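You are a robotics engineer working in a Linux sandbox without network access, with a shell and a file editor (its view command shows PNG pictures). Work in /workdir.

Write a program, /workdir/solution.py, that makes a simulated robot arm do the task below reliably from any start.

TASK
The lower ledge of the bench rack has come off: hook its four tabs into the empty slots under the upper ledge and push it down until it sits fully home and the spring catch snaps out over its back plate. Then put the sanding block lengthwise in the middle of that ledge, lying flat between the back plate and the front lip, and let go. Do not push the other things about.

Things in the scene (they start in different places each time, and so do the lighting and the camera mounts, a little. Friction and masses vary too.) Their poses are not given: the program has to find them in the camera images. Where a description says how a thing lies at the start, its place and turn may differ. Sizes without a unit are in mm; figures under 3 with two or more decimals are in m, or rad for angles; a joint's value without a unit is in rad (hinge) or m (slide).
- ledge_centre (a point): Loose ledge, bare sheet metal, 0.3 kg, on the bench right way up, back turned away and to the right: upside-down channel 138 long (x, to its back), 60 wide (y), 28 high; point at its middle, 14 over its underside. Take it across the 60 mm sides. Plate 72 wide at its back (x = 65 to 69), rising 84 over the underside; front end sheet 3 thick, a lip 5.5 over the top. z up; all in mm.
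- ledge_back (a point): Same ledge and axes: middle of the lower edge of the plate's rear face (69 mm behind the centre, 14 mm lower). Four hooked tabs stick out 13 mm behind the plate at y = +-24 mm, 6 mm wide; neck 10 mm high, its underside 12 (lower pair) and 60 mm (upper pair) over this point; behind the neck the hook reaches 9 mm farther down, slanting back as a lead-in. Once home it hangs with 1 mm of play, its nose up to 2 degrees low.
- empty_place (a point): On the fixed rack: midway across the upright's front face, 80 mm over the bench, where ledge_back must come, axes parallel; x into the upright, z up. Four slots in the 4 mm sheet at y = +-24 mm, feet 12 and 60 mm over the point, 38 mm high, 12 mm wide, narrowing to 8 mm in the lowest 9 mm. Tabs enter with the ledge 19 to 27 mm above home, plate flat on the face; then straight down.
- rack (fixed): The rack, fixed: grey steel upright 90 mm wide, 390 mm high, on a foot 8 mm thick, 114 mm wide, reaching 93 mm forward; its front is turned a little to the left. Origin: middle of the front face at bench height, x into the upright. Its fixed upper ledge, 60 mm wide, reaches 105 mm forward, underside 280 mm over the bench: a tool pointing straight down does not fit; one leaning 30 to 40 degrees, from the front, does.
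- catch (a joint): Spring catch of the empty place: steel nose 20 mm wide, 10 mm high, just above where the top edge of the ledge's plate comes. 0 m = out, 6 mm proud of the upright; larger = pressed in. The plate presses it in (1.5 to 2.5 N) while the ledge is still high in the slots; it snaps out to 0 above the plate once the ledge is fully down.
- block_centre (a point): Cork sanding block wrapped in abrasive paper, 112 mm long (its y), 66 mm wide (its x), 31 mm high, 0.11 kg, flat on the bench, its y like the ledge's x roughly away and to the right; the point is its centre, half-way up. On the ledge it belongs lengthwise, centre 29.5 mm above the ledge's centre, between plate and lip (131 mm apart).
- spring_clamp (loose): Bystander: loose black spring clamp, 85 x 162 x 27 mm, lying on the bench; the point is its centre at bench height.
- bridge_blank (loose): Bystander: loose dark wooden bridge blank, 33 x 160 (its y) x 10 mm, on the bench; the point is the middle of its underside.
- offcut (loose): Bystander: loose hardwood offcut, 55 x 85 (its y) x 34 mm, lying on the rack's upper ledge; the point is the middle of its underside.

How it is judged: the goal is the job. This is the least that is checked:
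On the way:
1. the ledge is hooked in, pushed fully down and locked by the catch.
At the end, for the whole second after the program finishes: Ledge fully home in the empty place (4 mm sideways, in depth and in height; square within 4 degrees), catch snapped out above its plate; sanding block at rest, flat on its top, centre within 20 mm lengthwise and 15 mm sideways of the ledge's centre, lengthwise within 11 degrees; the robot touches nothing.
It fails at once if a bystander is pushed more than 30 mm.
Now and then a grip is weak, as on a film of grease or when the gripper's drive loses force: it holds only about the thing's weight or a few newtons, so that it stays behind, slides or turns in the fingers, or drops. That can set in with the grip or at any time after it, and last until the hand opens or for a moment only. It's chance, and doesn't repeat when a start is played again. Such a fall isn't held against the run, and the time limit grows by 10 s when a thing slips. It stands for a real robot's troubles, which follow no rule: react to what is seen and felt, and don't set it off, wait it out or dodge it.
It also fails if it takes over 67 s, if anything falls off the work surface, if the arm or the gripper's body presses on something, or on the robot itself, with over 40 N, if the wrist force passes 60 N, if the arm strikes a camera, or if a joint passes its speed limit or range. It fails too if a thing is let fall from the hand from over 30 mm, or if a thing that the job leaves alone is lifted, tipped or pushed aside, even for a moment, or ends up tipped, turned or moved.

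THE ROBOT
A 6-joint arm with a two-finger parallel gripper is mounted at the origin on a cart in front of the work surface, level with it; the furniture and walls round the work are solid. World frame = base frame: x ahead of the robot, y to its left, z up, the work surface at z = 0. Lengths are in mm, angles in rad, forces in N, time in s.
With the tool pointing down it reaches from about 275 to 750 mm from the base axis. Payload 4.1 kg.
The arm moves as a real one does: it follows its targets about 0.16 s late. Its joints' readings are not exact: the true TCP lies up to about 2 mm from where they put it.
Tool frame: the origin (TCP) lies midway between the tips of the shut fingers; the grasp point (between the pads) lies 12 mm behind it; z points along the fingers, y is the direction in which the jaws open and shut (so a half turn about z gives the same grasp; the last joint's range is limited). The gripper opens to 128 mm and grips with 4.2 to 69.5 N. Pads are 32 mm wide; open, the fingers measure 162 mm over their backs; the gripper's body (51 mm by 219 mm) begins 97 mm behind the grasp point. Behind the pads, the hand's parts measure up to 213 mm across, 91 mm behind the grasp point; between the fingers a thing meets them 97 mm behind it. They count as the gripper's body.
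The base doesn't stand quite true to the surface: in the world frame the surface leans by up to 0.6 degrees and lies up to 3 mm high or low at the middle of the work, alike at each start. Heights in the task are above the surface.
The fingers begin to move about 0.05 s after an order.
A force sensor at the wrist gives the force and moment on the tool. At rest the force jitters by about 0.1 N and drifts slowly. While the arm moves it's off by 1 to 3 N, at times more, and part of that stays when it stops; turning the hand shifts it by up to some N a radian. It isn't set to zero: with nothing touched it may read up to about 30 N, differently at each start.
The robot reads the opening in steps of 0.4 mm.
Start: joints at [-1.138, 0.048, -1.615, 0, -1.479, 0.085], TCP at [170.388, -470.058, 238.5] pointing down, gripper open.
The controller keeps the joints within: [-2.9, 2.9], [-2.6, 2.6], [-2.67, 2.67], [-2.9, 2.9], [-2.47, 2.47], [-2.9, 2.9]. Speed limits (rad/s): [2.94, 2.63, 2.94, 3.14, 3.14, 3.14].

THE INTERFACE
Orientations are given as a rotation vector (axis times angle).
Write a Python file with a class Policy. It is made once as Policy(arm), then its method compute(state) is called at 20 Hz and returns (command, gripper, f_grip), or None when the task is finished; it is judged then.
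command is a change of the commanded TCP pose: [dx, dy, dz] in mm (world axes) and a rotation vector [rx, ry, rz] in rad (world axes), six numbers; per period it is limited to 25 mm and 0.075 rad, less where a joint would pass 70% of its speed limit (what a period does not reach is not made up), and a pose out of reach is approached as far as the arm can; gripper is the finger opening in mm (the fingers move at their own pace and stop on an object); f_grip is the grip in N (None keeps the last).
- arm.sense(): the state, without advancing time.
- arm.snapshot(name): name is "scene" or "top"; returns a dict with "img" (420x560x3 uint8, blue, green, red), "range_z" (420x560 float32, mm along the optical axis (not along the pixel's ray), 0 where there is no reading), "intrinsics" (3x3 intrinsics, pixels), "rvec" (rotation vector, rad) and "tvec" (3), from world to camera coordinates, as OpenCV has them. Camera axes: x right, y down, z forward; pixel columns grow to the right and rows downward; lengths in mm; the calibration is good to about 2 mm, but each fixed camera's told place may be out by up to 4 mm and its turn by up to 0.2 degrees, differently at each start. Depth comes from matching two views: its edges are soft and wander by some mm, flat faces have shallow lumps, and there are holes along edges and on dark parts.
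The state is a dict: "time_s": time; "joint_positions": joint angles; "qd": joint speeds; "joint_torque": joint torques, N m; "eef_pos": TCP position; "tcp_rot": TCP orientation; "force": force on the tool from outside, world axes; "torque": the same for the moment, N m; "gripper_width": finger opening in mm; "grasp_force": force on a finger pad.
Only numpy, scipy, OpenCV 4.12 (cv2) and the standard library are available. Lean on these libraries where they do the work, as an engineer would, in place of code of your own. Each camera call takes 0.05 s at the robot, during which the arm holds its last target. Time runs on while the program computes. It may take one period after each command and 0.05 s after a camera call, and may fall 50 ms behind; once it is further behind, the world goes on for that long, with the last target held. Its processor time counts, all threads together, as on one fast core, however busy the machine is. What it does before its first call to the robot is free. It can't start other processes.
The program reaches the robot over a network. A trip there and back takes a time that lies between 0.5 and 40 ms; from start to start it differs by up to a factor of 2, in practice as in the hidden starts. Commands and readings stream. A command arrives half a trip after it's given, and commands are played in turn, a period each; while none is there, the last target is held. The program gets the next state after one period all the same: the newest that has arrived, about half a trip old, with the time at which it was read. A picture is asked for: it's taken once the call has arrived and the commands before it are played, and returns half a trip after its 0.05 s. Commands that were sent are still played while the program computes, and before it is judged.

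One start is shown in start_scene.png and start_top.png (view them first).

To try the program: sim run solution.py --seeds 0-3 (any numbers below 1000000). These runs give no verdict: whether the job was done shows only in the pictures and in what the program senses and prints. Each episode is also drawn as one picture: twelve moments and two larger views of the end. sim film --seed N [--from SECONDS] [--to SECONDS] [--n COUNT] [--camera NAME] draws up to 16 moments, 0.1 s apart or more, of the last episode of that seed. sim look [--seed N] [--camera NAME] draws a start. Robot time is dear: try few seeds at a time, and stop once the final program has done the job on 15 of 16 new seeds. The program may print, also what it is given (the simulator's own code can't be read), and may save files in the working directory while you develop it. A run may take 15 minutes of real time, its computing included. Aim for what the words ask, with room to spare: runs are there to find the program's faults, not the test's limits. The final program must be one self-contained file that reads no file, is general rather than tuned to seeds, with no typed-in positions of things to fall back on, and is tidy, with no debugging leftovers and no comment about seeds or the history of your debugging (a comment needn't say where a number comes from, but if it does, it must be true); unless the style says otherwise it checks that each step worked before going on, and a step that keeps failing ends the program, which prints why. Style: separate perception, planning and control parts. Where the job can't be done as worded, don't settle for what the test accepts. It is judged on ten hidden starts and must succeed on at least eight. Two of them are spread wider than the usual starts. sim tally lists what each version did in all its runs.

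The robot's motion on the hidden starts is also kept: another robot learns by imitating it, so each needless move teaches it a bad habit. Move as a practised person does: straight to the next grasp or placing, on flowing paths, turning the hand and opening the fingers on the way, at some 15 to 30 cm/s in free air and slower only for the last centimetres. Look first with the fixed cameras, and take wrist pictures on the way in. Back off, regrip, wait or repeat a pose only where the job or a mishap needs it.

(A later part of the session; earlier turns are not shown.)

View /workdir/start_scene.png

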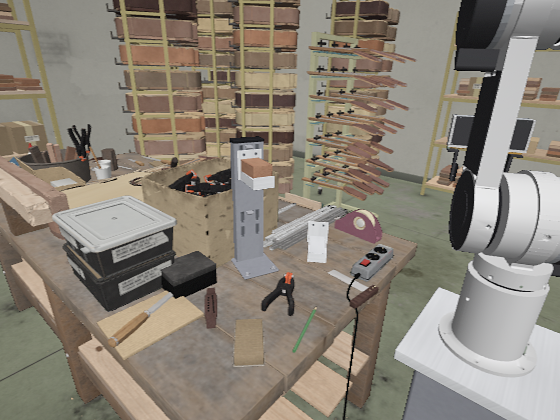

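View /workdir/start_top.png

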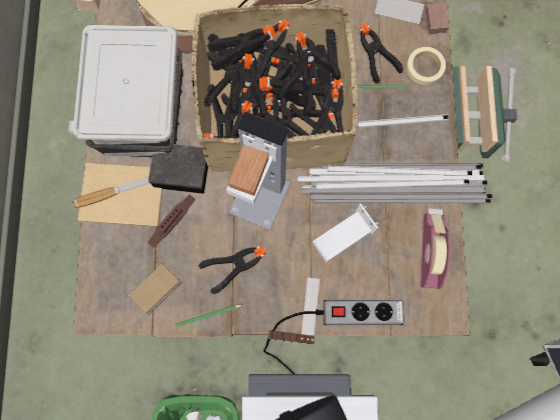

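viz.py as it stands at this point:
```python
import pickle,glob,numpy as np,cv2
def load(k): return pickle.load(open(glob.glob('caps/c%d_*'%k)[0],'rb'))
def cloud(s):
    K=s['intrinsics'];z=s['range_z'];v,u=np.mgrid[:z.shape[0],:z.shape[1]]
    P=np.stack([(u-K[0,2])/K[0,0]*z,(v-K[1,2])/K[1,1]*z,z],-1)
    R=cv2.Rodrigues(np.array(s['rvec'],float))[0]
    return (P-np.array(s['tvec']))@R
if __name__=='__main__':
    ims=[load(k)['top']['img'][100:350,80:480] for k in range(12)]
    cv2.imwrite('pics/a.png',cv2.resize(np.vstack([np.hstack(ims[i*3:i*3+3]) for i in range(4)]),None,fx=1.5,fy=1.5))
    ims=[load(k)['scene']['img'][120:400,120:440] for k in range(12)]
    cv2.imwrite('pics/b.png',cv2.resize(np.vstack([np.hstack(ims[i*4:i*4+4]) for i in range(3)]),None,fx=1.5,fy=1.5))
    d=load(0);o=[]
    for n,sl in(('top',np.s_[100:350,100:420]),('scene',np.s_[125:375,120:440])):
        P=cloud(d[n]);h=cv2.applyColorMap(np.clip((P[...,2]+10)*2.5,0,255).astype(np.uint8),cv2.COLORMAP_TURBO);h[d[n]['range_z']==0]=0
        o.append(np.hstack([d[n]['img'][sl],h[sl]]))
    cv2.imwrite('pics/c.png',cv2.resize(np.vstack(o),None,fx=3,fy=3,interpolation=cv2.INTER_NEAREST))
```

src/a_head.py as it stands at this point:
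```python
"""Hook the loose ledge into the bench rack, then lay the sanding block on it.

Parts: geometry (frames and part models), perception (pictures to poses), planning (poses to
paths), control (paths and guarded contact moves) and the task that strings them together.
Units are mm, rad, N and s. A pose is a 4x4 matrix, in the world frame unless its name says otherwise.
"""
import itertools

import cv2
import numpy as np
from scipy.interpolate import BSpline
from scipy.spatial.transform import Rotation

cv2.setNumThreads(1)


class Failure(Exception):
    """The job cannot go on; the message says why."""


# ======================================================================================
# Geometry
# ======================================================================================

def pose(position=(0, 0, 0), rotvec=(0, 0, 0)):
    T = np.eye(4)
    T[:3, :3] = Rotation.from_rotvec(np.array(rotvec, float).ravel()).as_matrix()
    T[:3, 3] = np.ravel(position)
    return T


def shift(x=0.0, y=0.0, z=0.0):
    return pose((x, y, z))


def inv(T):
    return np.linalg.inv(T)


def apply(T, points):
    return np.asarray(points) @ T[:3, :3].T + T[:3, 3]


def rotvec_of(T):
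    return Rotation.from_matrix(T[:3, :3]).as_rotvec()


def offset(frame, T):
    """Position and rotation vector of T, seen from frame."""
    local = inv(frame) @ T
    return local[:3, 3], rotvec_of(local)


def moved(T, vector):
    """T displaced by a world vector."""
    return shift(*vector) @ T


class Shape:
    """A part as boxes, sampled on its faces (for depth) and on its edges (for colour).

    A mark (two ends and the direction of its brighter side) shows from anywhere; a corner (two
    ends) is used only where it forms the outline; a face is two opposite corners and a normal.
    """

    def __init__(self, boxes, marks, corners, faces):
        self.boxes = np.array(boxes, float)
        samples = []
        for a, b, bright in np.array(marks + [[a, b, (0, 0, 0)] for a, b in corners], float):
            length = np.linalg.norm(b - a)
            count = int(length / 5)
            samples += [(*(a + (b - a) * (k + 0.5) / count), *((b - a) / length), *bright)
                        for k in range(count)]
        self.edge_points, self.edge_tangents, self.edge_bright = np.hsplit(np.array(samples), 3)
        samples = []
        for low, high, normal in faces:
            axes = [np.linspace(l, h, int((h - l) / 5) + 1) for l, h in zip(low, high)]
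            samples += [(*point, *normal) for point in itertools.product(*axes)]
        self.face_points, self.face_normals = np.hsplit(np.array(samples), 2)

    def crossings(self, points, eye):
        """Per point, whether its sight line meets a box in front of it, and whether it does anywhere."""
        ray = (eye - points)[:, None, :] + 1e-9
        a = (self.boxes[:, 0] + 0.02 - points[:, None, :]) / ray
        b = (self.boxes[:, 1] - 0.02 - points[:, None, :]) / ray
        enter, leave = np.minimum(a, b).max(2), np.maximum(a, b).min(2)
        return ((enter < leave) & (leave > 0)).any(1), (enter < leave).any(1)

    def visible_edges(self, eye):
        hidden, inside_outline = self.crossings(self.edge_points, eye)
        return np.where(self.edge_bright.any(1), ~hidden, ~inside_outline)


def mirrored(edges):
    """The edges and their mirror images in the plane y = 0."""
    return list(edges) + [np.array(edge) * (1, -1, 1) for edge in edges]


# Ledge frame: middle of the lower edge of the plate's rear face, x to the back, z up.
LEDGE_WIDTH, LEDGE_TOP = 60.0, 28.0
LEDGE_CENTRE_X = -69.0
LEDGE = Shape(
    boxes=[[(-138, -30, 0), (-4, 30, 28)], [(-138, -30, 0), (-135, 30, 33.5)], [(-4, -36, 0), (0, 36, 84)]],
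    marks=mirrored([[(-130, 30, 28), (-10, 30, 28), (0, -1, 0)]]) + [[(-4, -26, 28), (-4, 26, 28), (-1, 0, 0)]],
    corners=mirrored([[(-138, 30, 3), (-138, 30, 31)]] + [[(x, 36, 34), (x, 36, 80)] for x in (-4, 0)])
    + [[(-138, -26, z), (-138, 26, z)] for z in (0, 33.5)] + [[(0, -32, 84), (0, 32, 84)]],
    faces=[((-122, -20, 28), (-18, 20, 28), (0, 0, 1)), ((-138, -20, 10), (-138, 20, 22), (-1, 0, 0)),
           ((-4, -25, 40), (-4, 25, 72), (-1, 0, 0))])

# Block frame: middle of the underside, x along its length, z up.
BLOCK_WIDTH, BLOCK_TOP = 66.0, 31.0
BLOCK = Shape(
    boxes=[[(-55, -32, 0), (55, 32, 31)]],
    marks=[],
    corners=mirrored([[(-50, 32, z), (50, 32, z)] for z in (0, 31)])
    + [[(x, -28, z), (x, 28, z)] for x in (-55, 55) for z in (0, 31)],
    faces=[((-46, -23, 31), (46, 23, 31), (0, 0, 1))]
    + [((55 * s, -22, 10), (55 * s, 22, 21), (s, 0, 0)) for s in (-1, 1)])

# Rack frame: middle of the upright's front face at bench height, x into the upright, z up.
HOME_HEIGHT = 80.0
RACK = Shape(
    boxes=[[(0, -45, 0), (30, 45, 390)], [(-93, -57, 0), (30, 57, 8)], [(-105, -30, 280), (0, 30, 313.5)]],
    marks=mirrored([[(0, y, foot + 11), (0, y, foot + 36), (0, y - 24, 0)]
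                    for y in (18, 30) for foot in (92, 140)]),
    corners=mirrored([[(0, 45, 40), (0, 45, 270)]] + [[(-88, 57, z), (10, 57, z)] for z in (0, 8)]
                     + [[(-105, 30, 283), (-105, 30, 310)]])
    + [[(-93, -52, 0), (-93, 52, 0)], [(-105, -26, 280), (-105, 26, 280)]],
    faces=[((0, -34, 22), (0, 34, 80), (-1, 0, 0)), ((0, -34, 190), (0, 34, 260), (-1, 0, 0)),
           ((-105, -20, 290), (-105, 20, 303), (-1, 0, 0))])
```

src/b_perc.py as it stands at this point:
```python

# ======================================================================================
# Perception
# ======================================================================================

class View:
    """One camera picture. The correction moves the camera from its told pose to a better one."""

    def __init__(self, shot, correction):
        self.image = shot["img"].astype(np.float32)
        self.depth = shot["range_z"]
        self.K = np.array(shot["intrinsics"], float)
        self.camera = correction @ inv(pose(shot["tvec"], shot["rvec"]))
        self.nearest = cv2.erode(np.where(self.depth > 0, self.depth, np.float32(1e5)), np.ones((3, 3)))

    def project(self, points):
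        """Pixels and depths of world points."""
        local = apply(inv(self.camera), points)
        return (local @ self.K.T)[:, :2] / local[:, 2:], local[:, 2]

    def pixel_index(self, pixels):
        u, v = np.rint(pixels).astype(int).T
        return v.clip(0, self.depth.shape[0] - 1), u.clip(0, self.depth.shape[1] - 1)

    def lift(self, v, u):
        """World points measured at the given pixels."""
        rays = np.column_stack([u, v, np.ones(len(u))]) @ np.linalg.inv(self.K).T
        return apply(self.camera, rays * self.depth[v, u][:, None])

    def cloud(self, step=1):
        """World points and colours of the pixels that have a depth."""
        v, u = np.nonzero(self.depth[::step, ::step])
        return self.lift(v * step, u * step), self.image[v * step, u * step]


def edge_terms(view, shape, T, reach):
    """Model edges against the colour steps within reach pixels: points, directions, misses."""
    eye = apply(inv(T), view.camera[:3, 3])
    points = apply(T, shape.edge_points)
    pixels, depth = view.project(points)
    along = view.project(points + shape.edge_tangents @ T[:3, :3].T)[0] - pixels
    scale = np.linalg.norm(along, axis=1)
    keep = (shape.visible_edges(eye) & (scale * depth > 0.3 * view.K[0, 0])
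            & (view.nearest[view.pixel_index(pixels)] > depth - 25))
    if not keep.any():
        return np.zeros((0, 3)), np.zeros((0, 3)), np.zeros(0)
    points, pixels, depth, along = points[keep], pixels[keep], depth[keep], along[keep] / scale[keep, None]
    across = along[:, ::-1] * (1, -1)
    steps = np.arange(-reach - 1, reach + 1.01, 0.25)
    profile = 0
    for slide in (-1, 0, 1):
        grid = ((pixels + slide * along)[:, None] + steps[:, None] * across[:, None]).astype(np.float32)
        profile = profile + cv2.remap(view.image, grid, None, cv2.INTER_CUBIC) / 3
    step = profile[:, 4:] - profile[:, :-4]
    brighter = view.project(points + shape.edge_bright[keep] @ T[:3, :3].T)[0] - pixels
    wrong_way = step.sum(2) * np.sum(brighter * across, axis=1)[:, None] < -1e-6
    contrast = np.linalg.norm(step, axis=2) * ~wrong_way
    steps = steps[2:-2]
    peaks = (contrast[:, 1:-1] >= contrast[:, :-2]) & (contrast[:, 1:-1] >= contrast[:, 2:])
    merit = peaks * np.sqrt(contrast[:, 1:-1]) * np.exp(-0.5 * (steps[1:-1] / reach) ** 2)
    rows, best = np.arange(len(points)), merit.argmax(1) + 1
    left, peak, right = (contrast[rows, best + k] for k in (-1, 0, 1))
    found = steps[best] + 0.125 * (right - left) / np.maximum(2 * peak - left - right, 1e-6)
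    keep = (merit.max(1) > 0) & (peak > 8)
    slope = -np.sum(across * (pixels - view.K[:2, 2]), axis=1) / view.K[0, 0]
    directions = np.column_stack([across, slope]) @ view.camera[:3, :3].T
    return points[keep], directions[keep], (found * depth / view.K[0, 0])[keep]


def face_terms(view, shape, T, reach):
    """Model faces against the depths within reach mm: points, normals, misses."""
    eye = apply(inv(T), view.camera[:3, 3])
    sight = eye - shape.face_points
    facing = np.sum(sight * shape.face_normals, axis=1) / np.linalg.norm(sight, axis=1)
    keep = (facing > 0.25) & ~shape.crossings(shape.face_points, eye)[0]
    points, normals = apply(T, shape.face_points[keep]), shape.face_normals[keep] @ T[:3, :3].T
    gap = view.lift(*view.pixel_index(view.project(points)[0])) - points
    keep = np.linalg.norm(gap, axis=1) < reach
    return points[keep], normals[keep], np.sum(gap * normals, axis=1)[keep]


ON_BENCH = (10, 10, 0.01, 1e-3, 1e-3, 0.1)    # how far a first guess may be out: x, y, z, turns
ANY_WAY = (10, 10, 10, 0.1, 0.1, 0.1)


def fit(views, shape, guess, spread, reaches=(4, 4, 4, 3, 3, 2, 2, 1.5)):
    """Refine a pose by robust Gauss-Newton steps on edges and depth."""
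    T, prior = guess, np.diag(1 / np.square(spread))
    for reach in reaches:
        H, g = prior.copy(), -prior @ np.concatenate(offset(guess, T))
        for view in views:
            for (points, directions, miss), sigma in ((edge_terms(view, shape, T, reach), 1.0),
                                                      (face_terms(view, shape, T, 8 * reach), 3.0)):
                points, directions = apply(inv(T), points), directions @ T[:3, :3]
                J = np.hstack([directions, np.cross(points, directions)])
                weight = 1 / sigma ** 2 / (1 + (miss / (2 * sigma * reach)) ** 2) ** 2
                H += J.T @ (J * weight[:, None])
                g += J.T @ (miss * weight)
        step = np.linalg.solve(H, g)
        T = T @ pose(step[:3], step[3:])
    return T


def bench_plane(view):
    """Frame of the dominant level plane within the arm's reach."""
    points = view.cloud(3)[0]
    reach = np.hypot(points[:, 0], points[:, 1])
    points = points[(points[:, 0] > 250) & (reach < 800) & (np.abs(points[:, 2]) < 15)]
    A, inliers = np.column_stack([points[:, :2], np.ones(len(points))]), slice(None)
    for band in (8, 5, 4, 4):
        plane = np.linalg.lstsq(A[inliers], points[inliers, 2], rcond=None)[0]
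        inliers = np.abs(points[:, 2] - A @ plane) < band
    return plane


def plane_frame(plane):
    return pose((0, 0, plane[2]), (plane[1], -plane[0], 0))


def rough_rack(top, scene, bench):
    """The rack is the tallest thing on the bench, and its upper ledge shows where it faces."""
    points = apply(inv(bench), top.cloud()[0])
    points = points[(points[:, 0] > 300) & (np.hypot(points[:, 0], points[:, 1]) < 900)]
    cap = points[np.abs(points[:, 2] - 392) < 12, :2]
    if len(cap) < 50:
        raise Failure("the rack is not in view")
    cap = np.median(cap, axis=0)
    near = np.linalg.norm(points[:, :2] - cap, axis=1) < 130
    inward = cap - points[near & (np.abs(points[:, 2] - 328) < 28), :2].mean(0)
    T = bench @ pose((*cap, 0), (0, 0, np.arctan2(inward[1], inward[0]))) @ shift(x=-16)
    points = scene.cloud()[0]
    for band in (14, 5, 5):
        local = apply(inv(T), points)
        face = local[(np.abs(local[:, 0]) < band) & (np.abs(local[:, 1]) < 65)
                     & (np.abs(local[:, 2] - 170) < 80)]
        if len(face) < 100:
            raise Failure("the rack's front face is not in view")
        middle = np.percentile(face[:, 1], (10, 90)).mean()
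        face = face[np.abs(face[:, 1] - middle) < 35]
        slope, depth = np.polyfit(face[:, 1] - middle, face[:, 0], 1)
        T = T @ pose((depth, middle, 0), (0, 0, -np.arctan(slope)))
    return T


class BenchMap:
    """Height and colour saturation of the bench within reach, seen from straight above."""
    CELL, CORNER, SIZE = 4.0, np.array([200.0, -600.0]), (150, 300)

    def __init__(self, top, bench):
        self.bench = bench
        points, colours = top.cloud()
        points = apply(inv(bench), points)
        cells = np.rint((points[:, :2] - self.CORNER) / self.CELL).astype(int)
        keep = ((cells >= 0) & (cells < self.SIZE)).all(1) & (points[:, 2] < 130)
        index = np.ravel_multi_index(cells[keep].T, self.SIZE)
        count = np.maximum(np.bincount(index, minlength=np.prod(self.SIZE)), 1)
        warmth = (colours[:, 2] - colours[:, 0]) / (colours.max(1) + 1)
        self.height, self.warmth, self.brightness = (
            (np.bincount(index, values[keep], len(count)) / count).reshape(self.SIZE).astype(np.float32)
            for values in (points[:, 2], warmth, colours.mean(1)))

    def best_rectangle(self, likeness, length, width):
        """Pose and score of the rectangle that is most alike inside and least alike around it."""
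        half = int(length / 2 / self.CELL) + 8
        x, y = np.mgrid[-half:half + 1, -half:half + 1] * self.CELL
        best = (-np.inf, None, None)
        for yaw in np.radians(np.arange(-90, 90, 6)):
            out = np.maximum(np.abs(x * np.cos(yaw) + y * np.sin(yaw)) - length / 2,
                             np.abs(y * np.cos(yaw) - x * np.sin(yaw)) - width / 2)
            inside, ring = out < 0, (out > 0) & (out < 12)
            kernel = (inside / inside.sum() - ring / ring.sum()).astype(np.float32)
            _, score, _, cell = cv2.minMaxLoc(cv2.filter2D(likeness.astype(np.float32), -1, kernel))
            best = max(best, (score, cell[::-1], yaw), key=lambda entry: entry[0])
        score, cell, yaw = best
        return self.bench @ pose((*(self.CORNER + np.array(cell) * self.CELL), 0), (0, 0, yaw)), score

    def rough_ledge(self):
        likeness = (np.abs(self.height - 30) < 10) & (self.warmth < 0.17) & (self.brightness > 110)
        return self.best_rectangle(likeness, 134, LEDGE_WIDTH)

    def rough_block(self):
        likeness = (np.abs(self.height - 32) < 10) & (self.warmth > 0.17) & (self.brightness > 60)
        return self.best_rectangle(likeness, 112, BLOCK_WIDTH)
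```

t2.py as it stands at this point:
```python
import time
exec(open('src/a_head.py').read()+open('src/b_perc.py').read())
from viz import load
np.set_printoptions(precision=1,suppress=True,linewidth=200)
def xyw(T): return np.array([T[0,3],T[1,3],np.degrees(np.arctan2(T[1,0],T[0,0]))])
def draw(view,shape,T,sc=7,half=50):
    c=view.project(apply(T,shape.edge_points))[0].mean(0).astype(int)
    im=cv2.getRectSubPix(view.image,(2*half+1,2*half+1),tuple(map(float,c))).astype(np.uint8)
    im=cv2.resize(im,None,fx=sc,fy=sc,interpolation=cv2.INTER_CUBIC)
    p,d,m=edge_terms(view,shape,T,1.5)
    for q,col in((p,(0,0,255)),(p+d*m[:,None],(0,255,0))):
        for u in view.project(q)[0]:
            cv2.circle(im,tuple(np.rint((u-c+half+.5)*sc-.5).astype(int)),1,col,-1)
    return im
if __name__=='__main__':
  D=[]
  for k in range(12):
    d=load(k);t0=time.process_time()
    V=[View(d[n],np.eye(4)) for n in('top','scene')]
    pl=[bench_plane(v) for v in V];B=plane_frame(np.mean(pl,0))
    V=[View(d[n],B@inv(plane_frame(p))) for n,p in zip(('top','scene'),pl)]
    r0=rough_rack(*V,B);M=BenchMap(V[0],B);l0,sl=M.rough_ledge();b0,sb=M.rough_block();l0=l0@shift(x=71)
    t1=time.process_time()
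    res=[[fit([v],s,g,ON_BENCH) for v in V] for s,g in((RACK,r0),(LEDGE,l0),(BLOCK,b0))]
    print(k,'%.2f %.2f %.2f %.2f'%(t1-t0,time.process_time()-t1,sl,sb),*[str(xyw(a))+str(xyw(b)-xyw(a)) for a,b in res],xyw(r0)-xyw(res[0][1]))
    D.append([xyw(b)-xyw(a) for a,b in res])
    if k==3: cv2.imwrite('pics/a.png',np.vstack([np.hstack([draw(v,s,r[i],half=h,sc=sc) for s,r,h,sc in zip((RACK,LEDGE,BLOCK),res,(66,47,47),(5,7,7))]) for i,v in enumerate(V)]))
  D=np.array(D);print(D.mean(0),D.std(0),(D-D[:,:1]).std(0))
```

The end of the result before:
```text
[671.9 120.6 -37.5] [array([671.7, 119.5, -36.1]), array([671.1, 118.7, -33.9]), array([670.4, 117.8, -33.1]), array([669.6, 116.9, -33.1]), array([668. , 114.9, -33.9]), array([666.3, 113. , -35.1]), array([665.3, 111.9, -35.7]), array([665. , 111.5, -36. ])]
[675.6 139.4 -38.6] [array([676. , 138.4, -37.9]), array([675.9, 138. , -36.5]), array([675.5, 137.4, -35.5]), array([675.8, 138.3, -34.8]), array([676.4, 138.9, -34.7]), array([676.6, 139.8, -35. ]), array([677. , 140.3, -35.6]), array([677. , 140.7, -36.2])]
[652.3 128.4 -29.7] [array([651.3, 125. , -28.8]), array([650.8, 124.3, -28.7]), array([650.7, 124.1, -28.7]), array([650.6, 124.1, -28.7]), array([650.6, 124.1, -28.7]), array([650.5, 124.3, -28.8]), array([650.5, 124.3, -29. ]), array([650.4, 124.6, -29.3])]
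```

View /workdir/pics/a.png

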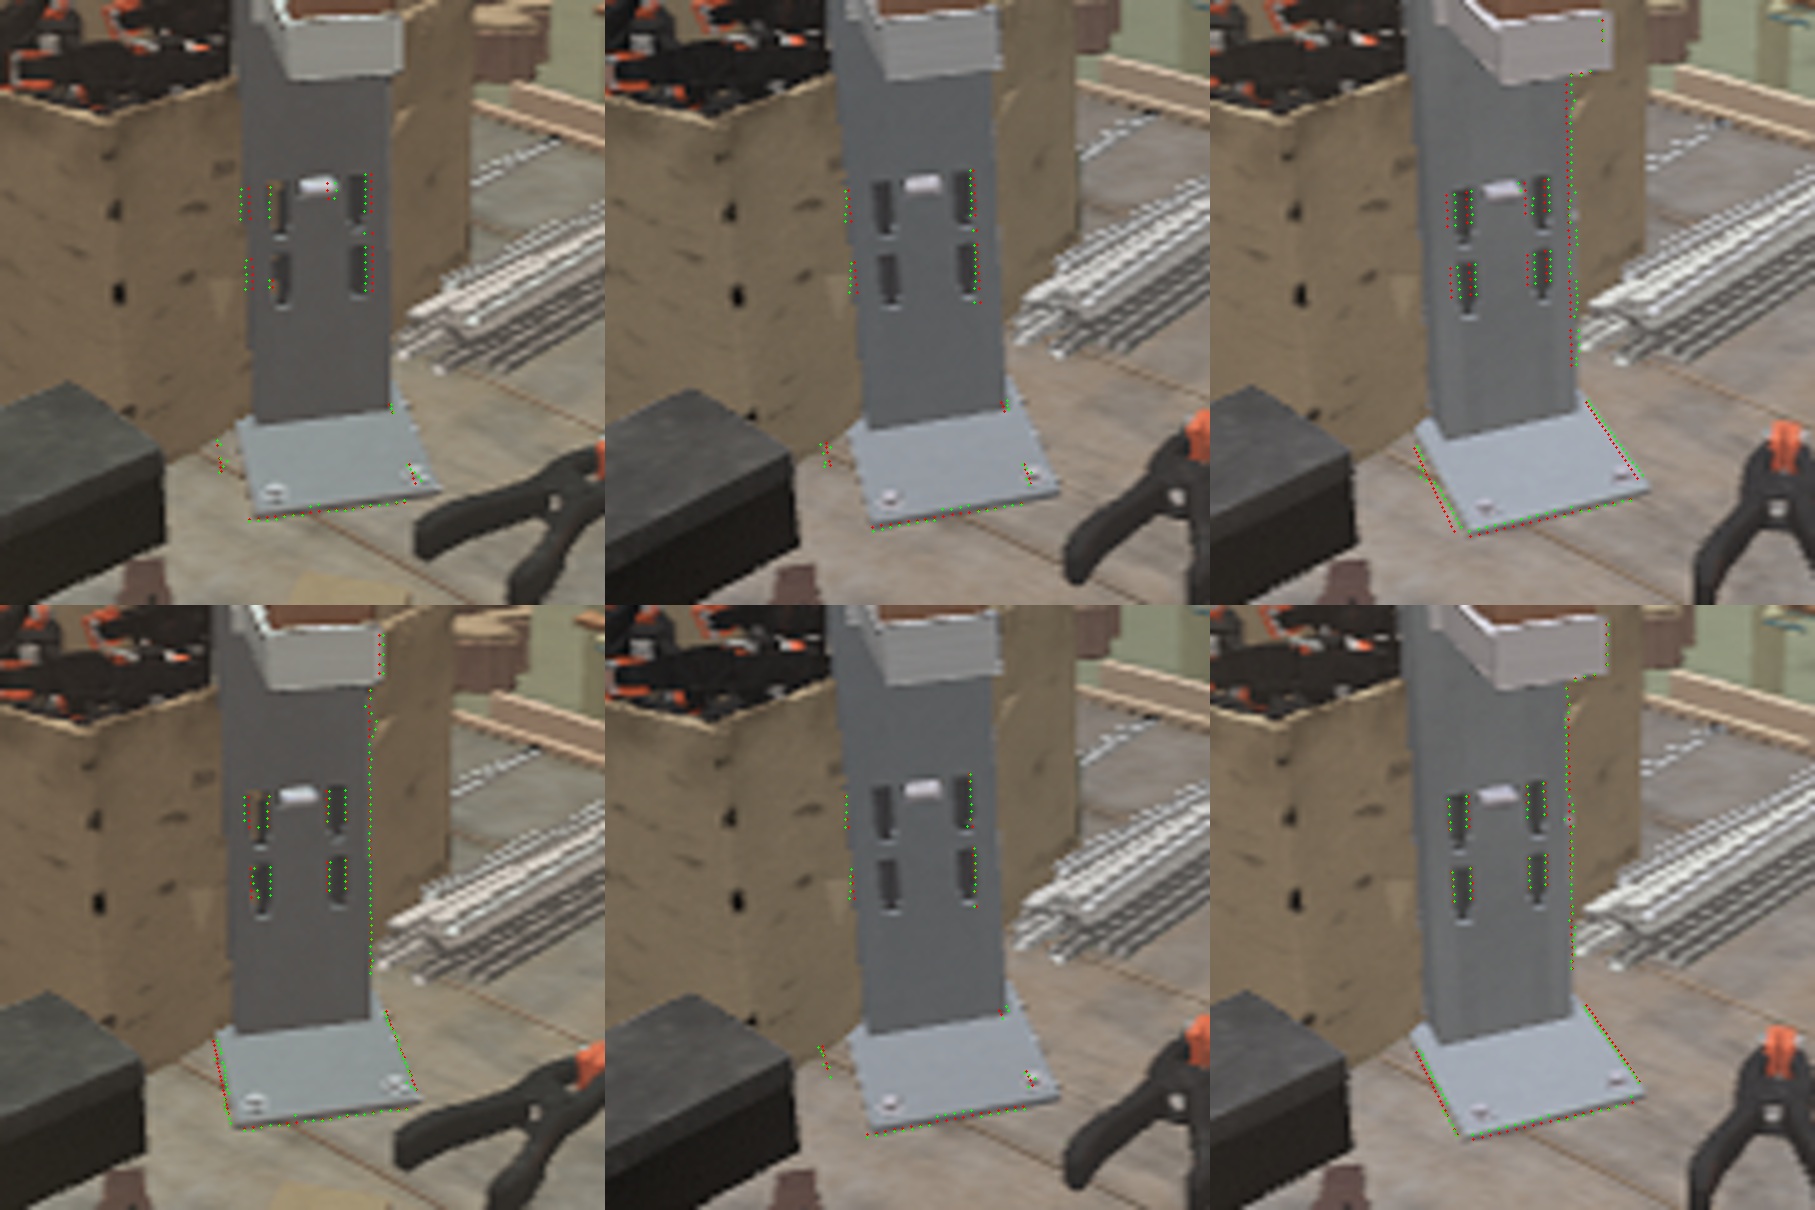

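```bash
cd /workdir; cat > kin.py <<'E'
from t2 import *
from scipy.optimize import least_squares
def fk(q):
    T=pose((0,0,317.53),(0,0,q[0]))@pose((0,17.42,0),(0,q[1],0))@pose((0,0,364.32),(0,-q[2],0))@pose((0,0,482.67),(0,0,q[3]))@pose((0,-59.84,0),(0,-q[4],0))@pose((0,0,398.63),(0,0,q[5]))@pose(rotvec=(0,0,np.pi));return T
def ik(T,q0):
    def r(q):p,w=offset(T,fk(q));return np.r_[p,300*w]
    return least_squares(r,q0).x
if __name__=='__main__':
  np.set_printoptions(precision=2)
  for lean in(38,33):
   for x,y in((400,260),(500,260),(380,440),(430,410),(480,440),(470,-50),(470,-190),(560,-190),(620,160),(440,0),(400,-100)):
    o=[]
    for h in(-20,-40,-60,-75,-90):
        T=pose((x,y,25),(0,0,np.radians(h)))@pose(rotvec=(0,-np.radians(lean),0))@pose(rotvec=(np.pi,0,0))@shift(z=12)
        q=ik(T,[.7,.3,-1.9,-.7,-1.1,1.9]);o.append(q[[2,4,5]])
    print(lean,x,y,*o)
E
python3 kin.py
```

```text
38 400 260 [-2.34 -0.86  2.19] [-2.09 -1.07  2.32] [-1.84 -1.26  2.44] [-1.66 -1.39  2.54] [-1.5  -1.51  2.65]
38 500 260 [-2.2  -0.76  2.07] [-1.94 -1.01  2.19] [-1.66 -1.24  2.31] [-1.45 -1.41  2.41] [-1.24 -1.56  2.53]
38 380 440 [-1.86 -1.04  2.18] [-1.58 -1.27  2.3 ] [-1.29 -1.5   2.44] [-1.07 -1.66  2.56] [-0.87 -1.8   2.7 ]
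38 430 410 [-1.9  -0.97  2.13] [-1.62 -1.22  2.25] [-1.32 -1.45  2.39] [-1.09 -1.62  2.5 ] [-0.87 -1.77  2.64]
38 480 440 [-1.75 -0.97  2.05] [-1.44 -1.24  2.17] [-1.1  -1.5   2.31] [-0.81 -1.71  2.42] [-0.46 -1.92  2.54]
38 470 -50 [-2.74 -0.29  1.69] [-2.57 -0.63  2.02] [-2.34 -0.88  2.21] [-2.16 -1.03  2.3 ] [-1.97 -1.18  2.39]
38 470 -190 [-2.64 -0.05  0.67] [-2.63 -0.33  1.83] [-2.45 -0.66  2.05] [-2.27 -0.85  2.16] [-2.08 -1.02  2.26]
38 560 -190 [-2.44 -0.    1.47] [-2.38 -0.35  1.85] [-2.19 -0.67  1.99] [-2.01 -0.87  2.09] [-1.81 -1.06  2.18]
38 620 160 [-2.13 -0.56  1.88] [-1.89 -0.85  2.01] [-1.61 -1.13  2.14] [-1.37 -1.32  2.23] [-1.11 -1.51  2.34]
38 440 0 [-2.78 -0.46  1.76] [-2.58 -0.75  2.11] [-2.34 -0.96  2.28] [-2.16 -1.09  2.38] [-1.98 -1.22  2.47]
38 400 -100 [-2.92 -0.34  1.05] [-2.8  -0.62  1.87] [-2.58 -0.85  2.19] [-2.4  -0.99  2.32] [-2.21 -1.11  2.41]
33 400 260 [-2.32 -0.83  2.03] [-2.1  -1.03  2.22] [-1.87 -1.21  2.38] [-1.72 -1.33  2.5 ] [-1.57 -1.44  2.63]
33 500 260 [-2.15 -0.74  1.88] [-1.93 -0.98  2.08] [-1.68 -1.19  2.24] [-1.5  -1.34  2.37] [-1.32 -1.49  2.5 ]
33 380 440 [-1.86 -1.    2.07] [-1.6  -1.22  2.24] [-1.35 -1.43  2.41] [-1.16 -1.57  2.55] [-0.99 -1.69  2.7 ]
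33 430 410 [-1.89 -0.94  2.01] [-1.63 -1.17  2.18] [-1.37 -1.39  2.35] [-1.18 -1.54  2.48] [-0.99 -1.67  2.63]
33 480 440 [-1.72 -0.95  1.92] [-1.45 -1.2   2.1 ] [-1.15 -1.44  2.28] [-0.91 -1.62  2.41] [-0.66 -1.79  2.56]
33 470 -50 [-2.64 -0.36  1.27] [-2.52 -0.61  1.78] [-2.32 -0.84  2.05] [-2.16 -0.99  2.19] [-1.99 -1.13  2.31]
33 470 -190 [-2.51 -0.23  0.25] [-2.54 -0.37  1.42] [-2.39 -0.64  1.82] [-2.24 -0.82  2.  ] [-2.08 -0.98  2.14]
33 560 -190 [-2.29 -0.21  0.46] [-2.29 -0.39  1.44] [-2.14 -0.66  1.78] [-1.98 -0.85  1.94] [-1.8  -1.03  2.08]
33 620 160 [-2.06 -0.57  1.62] [-1.86 -0.84  1.86] [-1.6  -1.09  2.05] [-1.39 -1.27  2.17] [-1.17 -1.45  2.31]
33 440 0 [-2.7  -0.48  1.46] [-2.54 -0.72  1.9 ] [-2.33 -0.92  2.14] [-2.17 -1.05  2.28] [-2.01 -1.17  2.39]
33 400 -100 [-2.81 -0.41  0.81] [-2.73 -0.61  1.62] [-2.55 -0.81  2.01] [-2.39 -0.94  2.18] [-2.23 -1.06  2.31]
```

```bash
cd /workdir; cat > src/a_head.py <<'E'
"""Hook the loose ledge into the bench rack, then lay the sanding block on it.

Parts: geometry (frames and part models), perception (pictures to poses), planning (poses to
paths), control (paths and guarded contact moves) and the task that strings them together.
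Units are mm, rad, N and s. A pose is a 4x4 matrix in the world frame; a "hold" is the pose of
the tool in the frame of the part it carries.
"""
import itertools
from typing import NamedTuple

import cv2
import numpy as np
from scipy.interpolate import BSpline
from scipy.spatial.transform import Rotation

cv2.setNumThreads(1)


class Failure(Exception):
    """The job cannot go on; the message says why."""


class Mishap(Exception):
    """A step went wrong in a way that another try may put right."""


# ======================================================================================
# Geometry
# ======================================================================================

def pose(position=(0, 0, 0), rotvec=(0, 0, 0)):
    T = np.eye(4)
    T[:3, :3] = cv2.Rodrigues(np.array(rotvec, float).ravel())[0]
    T[:3, 3] = np.ravel(position)
    return T


def shift(x=0.0, y=0.0, z=0.0):
    return pose((x, y, z))


def inv(T):
    return np.linalg.inv(T)


def apply(T, points):
    return np.asarray(points) @ T[:3, :3].T + T[:3, 3]


def rotvec_of(T):
    return Rotation.from_matrix(T[:3, :3]).as_rotvec()


def offset(frame, T):
    """Position and rotation vector of T, seen from frame."""
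    local = inv(frame) @ T
    return local[:3, 3], rotvec_of(local)


def moved(T, vector):
    """T displaced by a world vector."""
    return shift(*vector) @ T


def raised(T, height):
    return moved(T, (0, 0, height))


def mirrored(edges):
    """The edges and their mirror images in the plane y = 0."""
    return edges + [np.array(edge) * (1, -1, 1) for edge in edges]


class Shape:
    """A part as boxes, sampled on its faces (for depth) and on its edges (for colour).

    A mark (two ends) shows from anywhere; a corner (two ends) is used only where it forms the
    outline; a face is given by two opposite corners and its normal.
    """

    def __init__(self, name, boxes, marks, corners, faces):
        self.name, self.boxes = name, np.array(boxes, float)
        self.vertices = np.array([point for box in self.boxes for point in itertools.product(*box.T)])
        samples = []
        for index, (a, b) in enumerate(np.array(marks + corners, float)):
            length = np.linalg.norm(b - a)
            count = int(length / 5)
            samples += [(*(a + (b - a) * (k + 0.5) / count), *((b - a) / length), index < len(marks))
                        for k in range(count)]
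        self.edge_points, self.edge_tangents, self.is_mark = np.hsplit(np.array(samples), (3, 6))
        samples = []
        for low, high, normal in faces:
            axes = [np.linspace(a, b, int((b - a) / 5) + 1) for a, b in zip(low, high)]
            samples += [(*point, *normal) for point in itertools.product(*axes)]
        self.face_points, self.face_normals = np.hsplit(np.array(samples), 2)

    def crossings(self, points, eye):
        """Per point: does its line of sight meet a box in front of it, and does it anywhere?"""
        ray = (eye - points)[:, None, :] + 1e-9
        a = (self.boxes[:, 0] + 0.02 - points[:, None, :]) / ray
        b = (self.boxes[:, 1] - 0.02 - points[:, None, :]) / ray
        enter, leave = np.minimum(a, b).max(2), np.maximum(a, b).min(2)
        return ((enter < leave) & (leave > 0)).any(1), (enter < leave).any(1)

    def visible_edges(self, eye):
        hidden, inside_outline = self.crossings(self.edge_points, eye)
        return np.where(self.is_mark[:, 0], ~hidden, ~inside_outline)

    def visible_faces(self, eye):
        sight = eye - self.face_points
        facing = np.sum(sight * self.face_normals, axis=1) / np.linalg.norm(sight, axis=1)
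        return (facing > 0.25) & ~self.crossings(self.face_points, eye)[0]


# Ledge frame: middle of the lower edge of the plate's rear face, x to the back, z up.
LEDGE = Shape(
    "ledge",
    boxes=[[(-138, -30, 0), (-4, 30, 28)], [(-138, -30, 0), (-135, 30, 33.5)], [(-4, -36, 0), (0, 36, 84)]],
    marks=mirrored([[(-130, 30, 28), (-10, 30, 28)]]) + [[(-4, -26, 28), (-4, 26, 28)]],
    corners=mirrored([[(-138, 30, 3), (-138, 30, 31)]] + [[(x, 36, 34), (x, 36, 80)] for x in (-4, 0)])
    + [[(-138, -26, z), (-138, 26, z)] for z in (0, 33.5)] + [[(0, -32, 84), (0, 32, 84)]],
    faces=[((-122, -20, 28), (-18, 20, 28), (0, 0, 1)), ((-138, -20, 10), (-138, 20, 22), (-1, 0, 0)),
           ((-4, -25, 40), (-4, 25, 72), (-1, 0, 0))])

# Block frame: middle of the underside, x along its length, z up. The box leaves out the rounded rim.
BLOCK = Shape(
    "block",
    boxes=[[(-55, -32, 0), (55, 32, 31)]],
    marks=[],
    corners=mirrored([[(-50, 32, z), (50, 32, z)] for z in (0, 31)])
    + [[(x, -28, z), (x, 28, z)] for x in (-55, 55) for z in (0, 31)],
    faces=[((-46, -23, 31), (46, 23, 31), (0, 0, 1))]
    + [((x, -22, 10), (x, 22, 21), (np.sign(x), 0, 0)) for x in (-55, 55)])

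# Rack frame: middle of the upright's front face at bench height, x into the upright, z up.
RACK = Shape(
    "rack",
    boxes=[[(0, -45, 0), (30, 45, 390)], [(-93, -57, 0), (30, 57, 8)], [(-105, -30, 280), (0, 30, 313.5)]],
    marks=mirrored([[(0, y, foot + 11), (0, y, foot + 36)] for y in (18, 30) for foot in (92, 140)]),
    corners=mirrored([[(0, 45, 40), (0, 45, 270)], [(-105, 30, 283), (-105, 30, 310)]]
                     + [[(-88, 57, z), (10, 57, z)] for z in (0, 8)])
    + [[(-93, -52, 0), (-93, 52, 0)], [(-105, -26, 280), (-105, 26, 280)]],
    faces=[((0, -34, 22), (0, 34, 80), (-1, 0, 0)), ((0, -34, 190), (0, 34, 260), (-1, 0, 0)),
           ((-105, -20, 290), (-105, 20, 303), (-1, 0, 0))])

HOME = shift(z=80)                          # the seated ledge, in the rack frame
SEAT = shift(x=-69.5, z=28)                 # the placed block, in the ledge frame
ENTRY_RISE = 23.5                           # the tabs enter with the ledge this far above home
TAB_LENGTH = 13.0
HOOK_DROP = 9.0                             # the hooks are behind the sheet below this rise
CATCH_POINTS = [(-3, y, z) for y in (-6, -3, 0, 3, 6) for z in (171, 173, 175)]

E
cat > src/b_perc.py <<'E'

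# ======================================================================================
# Perception
# ======================================================================================

# How far a first guess may be out, in the part's frame: x, y, z and the turns about them.
ON_BENCH = (10, 10, 0.01, 1e-3, 1e-3, 0.1)
ANY_WAY = (10, 10, 10, 0.1, 0.1, 0.1)
HELD_FIRM = (5, 5, 5, 1e-3, 2e-3, 1e-3)
HELD_LOOSE = (15, 5, 15, 2e-3, 0.3, 2e-3)
NOT_FOUND = 1e3                             # the miss given to a model point with no match


class View:
    """One camera picture. The correction moves the camera from its told pose to a better one."""

    def __init__(self, shot, correction):
        self.image = shot["img"].astype(np.float32)
        self.depth = shot["range_z"]
        self.K = np.array(shot["intrinsics"], float)
        self.camera = correction @ inv(pose(shot["tvec"], shot["rvec"]))
        self.nearest = cv2.erode(np.where(self.depth > 0, self.depth, np.float32(1e5)), np.ones((3, 3)))

    def project(self, points):
        """Pixels and depths of world points."""
        local = apply(inv(self.camera), points)
        return (local @ self.K.T)[:, :2] / local[:, 2:], local[:, 2]

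    def index(self, pixels):
        u, v = np.rint(pixels).astype(int).T
        return v.clip(0, self.depth.shape[0] - 1), u.clip(0, self.depth.shape[1] - 1)

    def lift(self, v, u):
        """World points measured at the given pixels."""
        rays = np.column_stack([u, v, np.ones(len(u))]) @ np.linalg.inv(self.K).T
        return apply(self.camera, rays * self.depth[v, u][:, None])

    def cloud(self, step=1):
        """World points and colours of the pixels that have a depth."""
        v, u = np.nonzero(self.depth[::step, ::step])
        return self.lift(v * step, u * step), self.image[v * step, u * step]


def edge_terms(view, shape, T, reach):
    """Visible model edges against the colour steps within reach pixels: points, directions, misses."""
    points = apply(T, shape.edge_points)
    pixels, depth = view.project(points)
    along = view.project(points + shape.edge_tangents @ T[:3, :3].T)[0] - pixels
    scale = np.linalg.norm(along, axis=1)
    keep = (shape.visible_edges(apply(inv(T), view.camera[:3, 3])) & (scale * depth > 0.3 * view.K[0, 0])
            & (view.nearest[view.index(pixels)] > depth - 25))
    if not keep.any():
        return np.zeros((0, 3)), np.zeros((0, 3)), np.zeros(0)
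    points, pixels, depth, along = points[keep], pixels[keep], depth[keep], along[keep] / scale[keep, None]
    across = along[:, ::-1] * (1, -1)
    steps = np.arange(-reach - 1, reach + 1.01, 0.25)
    grid = pixels[:, None] + steps[:, None] * across[:, None]
    profile = np.mean([cv2.remap(view.image, (grid + slide * along[:, None]).astype(np.float32), None,
                                 cv2.INTER_CUBIC) for slide in (-1, 0, 1)], axis=0)
    contrast, steps = np.linalg.norm(profile[:, 4:] - profile[:, :-4], axis=2), steps[2:-2]
    inner = contrast[:, 1:-1]
    peaks = (inner >= contrast[:, :-2]) & (inner >= contrast[:, 2:]) & (inner > 8)
    merit = peaks * np.sqrt(inner) * np.exp(-0.5 * (steps[1:-1] / reach) ** 2)
    best = merit.argmax(1) + 1
    left, peak, right = (contrast[np.arange(len(points)), best + k] for k in (-1, 0, 1))
    found = steps[best] + 0.125 * (right - left) / np.maximum(2 * peak - left - right, 1e-6)
    slope = -np.sum(across * (pixels - view.K[:2, 2]), axis=1) / view.K[0, 0]
    directions = np.column_stack([across, slope]) @ view.camera[:3, :3].T
    return points, directions, np.where(peaks.any(1), found * depth / view.K[0, 0], NOT_FOUND)


def face_terms(view, shape, T, reach):
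    """Visible model faces against the depths within reach mm: points, normals, misses."""
    keep = shape.visible_faces(apply(inv(T), view.camera[:3, 3]))
    points, normals = apply(T, shape.face_points[keep]), shape.face_normals[keep] @ T[:3, :3].T
    pixels, depth = view.project(points)
    behind = view.depth[view.index(pixels)] - depth
    miss = np.sum((view.lift(*view.index(pixels)) - points) * normals, axis=1)
    keep = behind > -reach
    return points[keep], normals[keep], np.where(behind < reach, miss, NOT_FOUND)[keep]


def comparisons(views, shape, T, reach):
    """All comparisons of a posed model with the views; misses are in units of their noise."""
    terms = [(*edge_terms(view, shape, T, reach), 1.0) for view in views]
    terms += [(*face_terms(view, shape, T, 8 * reach), 3.0) for view in views]
    return (np.vstack([points for points, *_ in terms]),
            np.vstack([directions / noise for _, directions, _, noise in terms]),
            np.concatenate([miss / noise for *_, miss, noise in terms]))


class Fit(NamedTuple):
    pose: np.ndarray
    hits: int
    misses: int

    @property
    def good(self):
        return self.hits > 60 and self.hits > 3 * self.misses


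def fit(views, shape, guess, spread, reaches=(4, 4, 4, 3, 3, 2, 2, 1.5)):
    """Refine a pose by robust Gauss-Newton steps on edges and depth, matching anew at each step."""
    T, prior = guess, np.diag(1 / np.square(spread))
    for reach in reaches:
        points, directions, miss = comparisons(views, shape, T, reach)
        points, directions = apply(inv(T), points), directions @ T[:3, :3]
        J = np.hstack([directions, np.cross(points, directions)])
        weight = 1 / (1 + (miss / (2 * reach)) ** 2) ** 2
        step = np.linalg.solve(prior + J.T @ (J * weight[:, None]),
                               J.T @ (miss * weight) - prior @ np.concatenate(offset(guess, T)))
        T = T @ pose(step[:3], step[3:])
    hit = np.abs(comparisons(views, shape, T, 2)[2]) < 2
    return Fit(T, int(hit.sum()), int((~hit).sum()))


def best_fit(views, shape, guesses, spread):
    return max((fit(views, shape, guess, spread) for guess in guesses),
               key=lambda result: result.hits - result.misses)


def bench_plane(view):
    """Slopes and height of the bench within the arm's reach."""
    points = view.cloud(3)[0]
    points = points[(points[:, 0] > 250) & (np.hypot(*points[:, :2].T) < 800) & (np.abs(points[:, 2]) < 15)]
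    A, inliers = np.column_stack([points[:, :2], np.ones(len(points))]), slice(None)
    for band in (8, 5, 4, 4):
        plane = np.linalg.lstsq(A[inliers], points[inliers, 2], rcond=None)[0]
        inliers = np.abs(points[:, 2] - A @ plane) < band
    return plane


def plane_frame(plane):
    return pose((0, 0, plane[2]), (plane[1], -plane[0], 0))


def rough_rack(top, scene, bench):
    """The rack is the tallest thing on the bench, and its upper ledge shows where it faces."""
    points = apply(inv(bench), top.cloud(2)[0])
    points = points[(points[:, 0] > 400) & (np.hypot(*points[:, :2].T) < 900)]
    cap = points[np.abs(points[:, 2] - 392) < 12, :2]
    if len(cap) < 20:
        raise Failure("the rack is not in view")
    cap = np.median(cap, axis=0)
    near = np.linalg.norm(points[:, :2] - cap, axis=1) < 130
    inward = cap - points[near & (np.abs(points[:, 2] - 328) < 28), :2].mean(0)
    T = bench @ pose((*cap, 0), (0, 0, np.arctan2(inward[1], inward[0]))) @ shift(x=-16)
    points = scene.cloud()[0]
    points = points[np.hypot(*(points[:, :2] - T[:2, 3]).T) < 160]
    for band in (14, 6, 6):
        x, y, z = apply(inv(T), points).T
        nose = (np.abs(x + 105) < band) & (np.abs(y) < 60) & (np.abs(z - 296) < 10)
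        face = (np.abs(x) < band) & (np.abs(y) < 28) & (np.abs(z - 170) < 80)
        if nose.sum() < 20 or face.sum() < 100:
            raise Failure("the rack's front is not in view")
        slope, depth = np.polyfit(y[face], x[face], 1)
        middle = np.percentile(y[nose], (10, 90)).mean() - 105 * slope
        T = T @ pose((depth, middle, 0), (0, 0, -np.arctan(slope)))
    return T


class BenchMap:
    """Height and colour of the bench within reach, on a grid seen from straight above."""
    CELL, CORNER, SIZE = 4.0, np.array([240.0, -520.0]), (130, 280)

    def __init__(self, top, bench):
        self.bench = bench
        points, colours = top.cloud()
        points = apply(inv(bench), points)
        cells = np.rint((points[:, :2] - self.CORNER) / self.CELL).astype(int)
        keep = ((cells >= 0) & (cells < self.SIZE)).all(1) & (np.abs(points[:, 2] - 55) < 75)
        points, colours, index = points[keep], colours[keep], np.ravel_multi_index(cells[keep].T, self.SIZE)
        count = np.maximum(np.bincount(index, minlength=np.prod(self.SIZE)), 1)
        warmth = (colours[:, 2] - colours[:, 0]) / (colours.max(1) + 1)
        self.height, self.warmth, self.brightness = (
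            (np.bincount(index, values, len(count)) / count).reshape(self.SIZE).astype(np.float32)
            for values in (points[:, 2], warmth, colours.mean(1)))

    def heights_at(self, points):
        cells = (apply(inv(self.bench), points)[:, 1::-1] - self.CORNER[::-1]) / self.CELL
        return cv2.remap(cv2.medianBlur(self.height, 3), cells[None].astype(np.float32), None,
                         cv2.INTER_LINEAR)[0]

    def best_rectangle(self, likeness, length, width):
        """Pose of the rectangle that is most alike inside and least alike around it."""
        half = int(length / 2 / self.CELL) + 6
        x, y = np.mgrid[-half:half + 1, -half:half + 1] * self.CELL
        candidates = []
        for yaw in np.radians(np.arange(-120, 60, 6)):
            out = np.maximum(np.abs(x * np.cos(yaw) + y * np.sin(yaw)) - length / 2,
                             np.abs(y * np.cos(yaw) - x * np.sin(yaw)) - width / 2)
            inside, ring = out < 0, (out > 0) & (out < 12)
            kernel = (inside / inside.sum() - ring / ring.sum()).astype(np.float32)
            _, score, _, cell = cv2.minMaxLoc(cv2.filter2D(likeness.astype(np.float32), -1, kernel))
            candidates.append((score, cell[::-1], yaw))
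        _, cell, yaw = max(candidates)
        return self.bench @ pose((*(self.CORNER + np.array(cell) * self.CELL), 0), (0, 0, yaw))

    def guesses(self, shape, tallest):
        """Rough poses of the bright grey ledge (either way round) or of the tan block."""
        raised_up = (self.height > 20) & (self.height < tallest)
        if shape is BLOCK:
            return [self.best_rectangle(raised_up & (self.warmth > 0.17) & (self.brightness > 60), 112, 66)]
        middle = self.best_rectangle(raised_up & (self.warmth < 0.17) & (self.brightness > 110), 134, 60)
        return [middle @ pose(rotvec=(0, 0, turn)) @ shift(x=71) for turn in (0, np.pi)]


class Vision:
    """Surveys the bench, brings the two cameras into agreement, and follows the parts after that."""
    CAMERAS = ("top", "scene")

    def __init__(self, arm):
        self.arm = arm
        shots = [arm.snapshot(name) for name in self.CAMERAS]
        planes = [bench_plane(View(shot, np.eye(4))) for shot in shots]
        self.bench = plane_frame(np.mean(planes, axis=0))
        self.corrections = [self.bench @ inv(plane_frame(plane)) for plane in planes]
        views = self.views_of(shots)
        self.map = BenchMap(views[0], self.bench)

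        ledge = best_fit(views, LEDGE, self.map.guesses(LEDGE, 41), ON_BENCH).pose
        from_top, from_scene = (fit([view], LEDGE, ledge, ON_BENCH).pose @ SEAT for view in views)
        half_gap = (from_scene - from_top)[:3, 3] / 2
        self.corrections = [moved(self.corrections[0], half_gap), moved(self.corrections[1], -half_gap)]
        views = self.views_of(shots)
        self.map = BenchMap(views[0], self.bench)

        rack = rough_rack(*views, self.bench)
        rack = best_fit(views[1:], RACK, [rack @ shift(y=y) for y in (0, -6, 6)], ON_BENCH).pose
        results = {LEDGE: fit(views, LEDGE, ledge, ON_BENCH),
                   BLOCK: best_fit(views, BLOCK, self.map.guesses(BLOCK, 42), ON_BENCH),
                   RACK: fit(views, RACK, rack, ON_BENCH, reaches=(2, 1.5, 1.5))}
        print({s.name: r[1:] for s, r in results.items()}, half_gap)  # DBG
        for shape, result in results.items():
            if not result.good:
                raise Failure(f"the {shape.name} cannot be made out")
        self.rack = results.pop(RACK).pose
        self.start_poses = {shape: result.pose for shape, result in results.items()}
        self.catch_out_brightness = self.catch_brightness(views[1])

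    def views_of(self, shots):
        return [View(shot, correction) for shot, correction in zip(shots, self.corrections)]

    def look(self):
        return self.views_of([self.arm.snapshot(name) for name in self.CAMERAS])

    def catch_brightness(self, scene):
        """Brightness of the catch's nose, which shines while it is out; None if it is hidden."""
        pixels, depth = scene.project(apply(self.rack, CATCH_POINTS))
        if (scene.nearest[scene.index(pixels)] < depth - 25).any():
            return None
        return scene.image[scene.index(pixels)].mean()

    def catch_seen_in(self, views):
        brightness = self.catch_brightness(views[1])
        print('catch', brightness, self.catch_out_brightness)  # DBG
        return brightness is not None and brightness < 0.8 * self.catch_out_brightness

    def locate(self, views, shape, expected, pivot):
        """Pose of a part near where it is expected, perhaps slid or turned about the pivot; or None."""
        result = fit(views, shape, expected, HELD_LOOSE)
        if not result.good:
            guesses = [expected @ shift(*pivot) @ pose((0, 0, drop), (0, pitch, 0)) @ shift(*-pivot)
                       for pitch in np.radians((0, -15, 15, -30, 30, -50, 50)) for drop in (0, -12)]
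            result = best_fit(views, shape, guesses, HELD_LOOSE)
        print('locate', shape.name, result[1:], *np.round(offset(expected, result.pose), 3))  # DBG
        return result.pose if result.good else None

    def search(self, views, shape):
        """Pose of a part lying right way up, perhaps askew, anywhere on the bench; or None."""
        self.map = BenchMap(views[0], self.bench)
        guesses = [raised(guess, rise) for guess in self.map.guesses(shape, 65) for rise in (0, 12)]
        result = best_fit(views, shape, guesses, ANY_WAY)
        print('search', shape.name, result[1:], *np.round(offset(self.bench, result.pose), 3))  # DBG
        return result.pose if result.good else None

E
cat > t9.py <<'E'
import time
exec(open('src/a_head.py').read()+open('src/b_perc.py').read())
from viz import load
from t2 import xyw
import pickle
class Arm:
    def __init__(s,d,sfx):s.d=d;s.s=sfx
    def snapshot(s,n):return s.d[n+s.s]
out=[]
for k in range(12):
  for sfx in('','2'):
    t=time.process_time();v=Vision(Arm(load(k),sfx));print('   ',k,'%.2f'%(time.process_time()-t),xyw(v.rack),*[xyw(p) for p in v.start_poses.values()],v.catch_out_brightness)
E
python3 t9.py
```

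```text
{'ledge': (632, 28), 'block': (449, 64), 'rack': (498, 17)} [-3.1 -1.4 -0.1]
    0 1.09 [639.3 150.1 -39. ] [527.8 250.1 -51.1] [ 498.4 -149.2  -67.6] 194.66667
{'ledge': (632, 25), 'block': (448, 58), 'rack': (496, 18)} [-3.1 -1.4 -0.1]
    0 1.10 [639.4 150.  -39.3] [527.9 250.1 -51.1] [ 498.5 -148.9  -67.6] 196.4
{'ledge': (630, 17), 'block': (464, 37), 'rack': (524, 15)} [1.  2.2 0. ]
    1 1.09 [649.8 138.1 -31.9] [443.4 363.7 -43.8] [542.5 -81.7 -51.3] 191.57777
{'ledge': (628, 17), 'block': (452, 47), 'rack': (523, 16)} [ 1.   2.2 -0. ]
    1 1.09 [650.1 137.7 -31.9] [443.3 363.7 -43.9] [542.2 -81.7 -51.7] 191.77777
{'ledge': (637, 44), 'block': (482, 44), 'rack': (525, 24)} [ 3.  -2.2  0.1]
    2 1.05 [658.5 161.3 -24.4] [ 578.7 -152.8  -52.6] [446.2 300.7 -60. ] 183.08888
{'ledge': (642, 34), 'block': (483, 44), 'rack': (538, 19)} [ 3.1 -2.4  0.1]
    2 1.05 [658.1 161.5 -24.4] [ 578.7 -152.8  -52.6] [446.1 300.9 -60. ] 182.93333
{'ledge': (624, 19), 'block': (477, 47), 'rack': (505, 38)} [-2.3  0.8 -0.1]
    3 1.04 [630.  146.9 -25.9] [473.3 316.6 -54. ] [ 486.9 -136.   -52.4] 192.24445
{'ledge': (621, 19), 'block': (470, 57), 'rack': (509, 32)} [-2.4  0.7 -0.1]
    3 1.06 [630.1 146.8 -25.7] [473.4 316.6 -54.1] [ 487.1 -135.8  -52. ] 192.24445
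{'ledge': (624, 33), 'block': (479, 38), 'rack': (503, 41)} [ 0.2 -0.6  0. ]
    4 1.06 [650.1 125.7 -29.3] [ 537.1 -155.7  -64. ] [426.2 409.8 -49.3] 187.2
{'ledge': (632, 24), 'block': (478, 36), 'rack': (506, 39)} [ 0.2 -0.4  0. ]
    4 1.05 [650.1 125.7 -29.3] [ 537.2 -156.   -64. ] [426.2 409.9 -49.4] 187.22223
{'ledge': (620, 22), 'block': (485, 39), 'rack': (513, 15)} [ 0.7  0.2 -0. ]
    5 1.11 [661.7 139.3 -31.5] [523.  227.6 -65.1] [ 524.3 -141.6  -76.4] 193.22223
{'ledge': (622, 21), 'block': (486, 38), 'rack': (515, 20)} [0.7 0.3 0. ]
    5 1.13 [661.8 139.4 -31.4] [522.9 227.7 -65.1] [ 524.  -140.8  -76.6] 193.95555
{'ledge': (622, 19), 'block': (455, 51), 'rack': (509, 26)} [ 3.1  0.9 -0. ]
    6 1.09 [664.  127.7 -37.4] [460.  326.9 -49.8] [538.3 -94.9 -47. ] 184.51111
{'ledge': (631, 12), 'block': (452, 49), 'rack': (515, 26)} [ 3.  1. -0.]
    6 1.08 [663.8 127.7 -37.4] [459.8 326.9 -49.8] [538.3 -94.9 -47. ] 178.95555
{'ledge': (630, 33), 'block': (467, 55), 'rack': (492, 33)} [ 0.9 -0.1  0.1]
    7 1.05 [658.6 153.2 -33. ] [499.4 285.4 -44.7] [ 517.8 -110.1  -47.5] 186.08888
{'ledge': (638, 23), 'block': (472, 54), 'rack': (496, 34)} [0.7 0.  0.1]
    7 1.07 [658.7 153.2 -33. ] [499.4 285.4 -44.7] [ 517.9 -110.   -47.6] 186.97778
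{'ledge': (712, 30), 'block': (502, 26), 'rack': (509, 31)} [ 0.6 -0.5  0. ]
    8 1.09 [664.6 111.7 -35.5] [ 564.9 -222.1  -57.3] [481.7 286.8 -61.8] 191.66667
{'ledge': (708, 35), 'block': (501, 26), 'rack': (504, 35)} [ 0.7 -0.7  0. ]
    8 1.08 [664.5 111.9 -35.6] [ 564.8 -221.8  -57.2] [481.7 286.7 -61.7] 191.62222
{'ledge': (625, 30), 'block': (505, 24), 'rack': (522, 32)} [-2.2  0.5 -0. ]
    9 1.12 [656.6 144.3 -29.4] [ 546.8 -124.2  -53.9] [450.  311.7 -69.5] 202.08888
{'ledge': (627, 28), 'block': (507, 21), 'rack': (525, 29)} [-2.3  0.7 -0. ]
    9 1.07 [656.8 144.1 -29.3] [ 546.7 -124.   -53.9] [450.  311.8 -69.6] 202.2
{'ledge': (686, 34), 'block': (493, 35), 'rack': (487, 70)} [1.4 1.4 0. ]
    10 1.06 [641.3 128.5 -26. ] [ 547.9 -217.9  -67.6] [451.1 287.3 -62.1] 167.82222
{'ledge': (698, 32), 'block': (498, 26), 'rack': (504, 52)} [1.4 1.5 0. ]
    10 1.06 [641.7 128.4 -26.4] [ 547.9 -217.7  -67.6] [451.1 287.4 -62.1] 168.0
{'ledge': (628, 28), 'block': (502, 20), 'rack': (534, 19)} [-0.5  0.   0. ]
    11 1.11 [657.2 152.9 -25.8] [ 562.5 -115.1  -44.8] [414.9 330.6 -55.1] 192.4
{'ledge': (631, 22), 'block': (508, 18), 'rack': (537, 18)} [-0.6  0.1  0. ]
    11 1.10 [656.9 153.1 -26. ] [ 562.5 -115.   -44.8] [414.8 330.8 -55.1] 192.24445
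```

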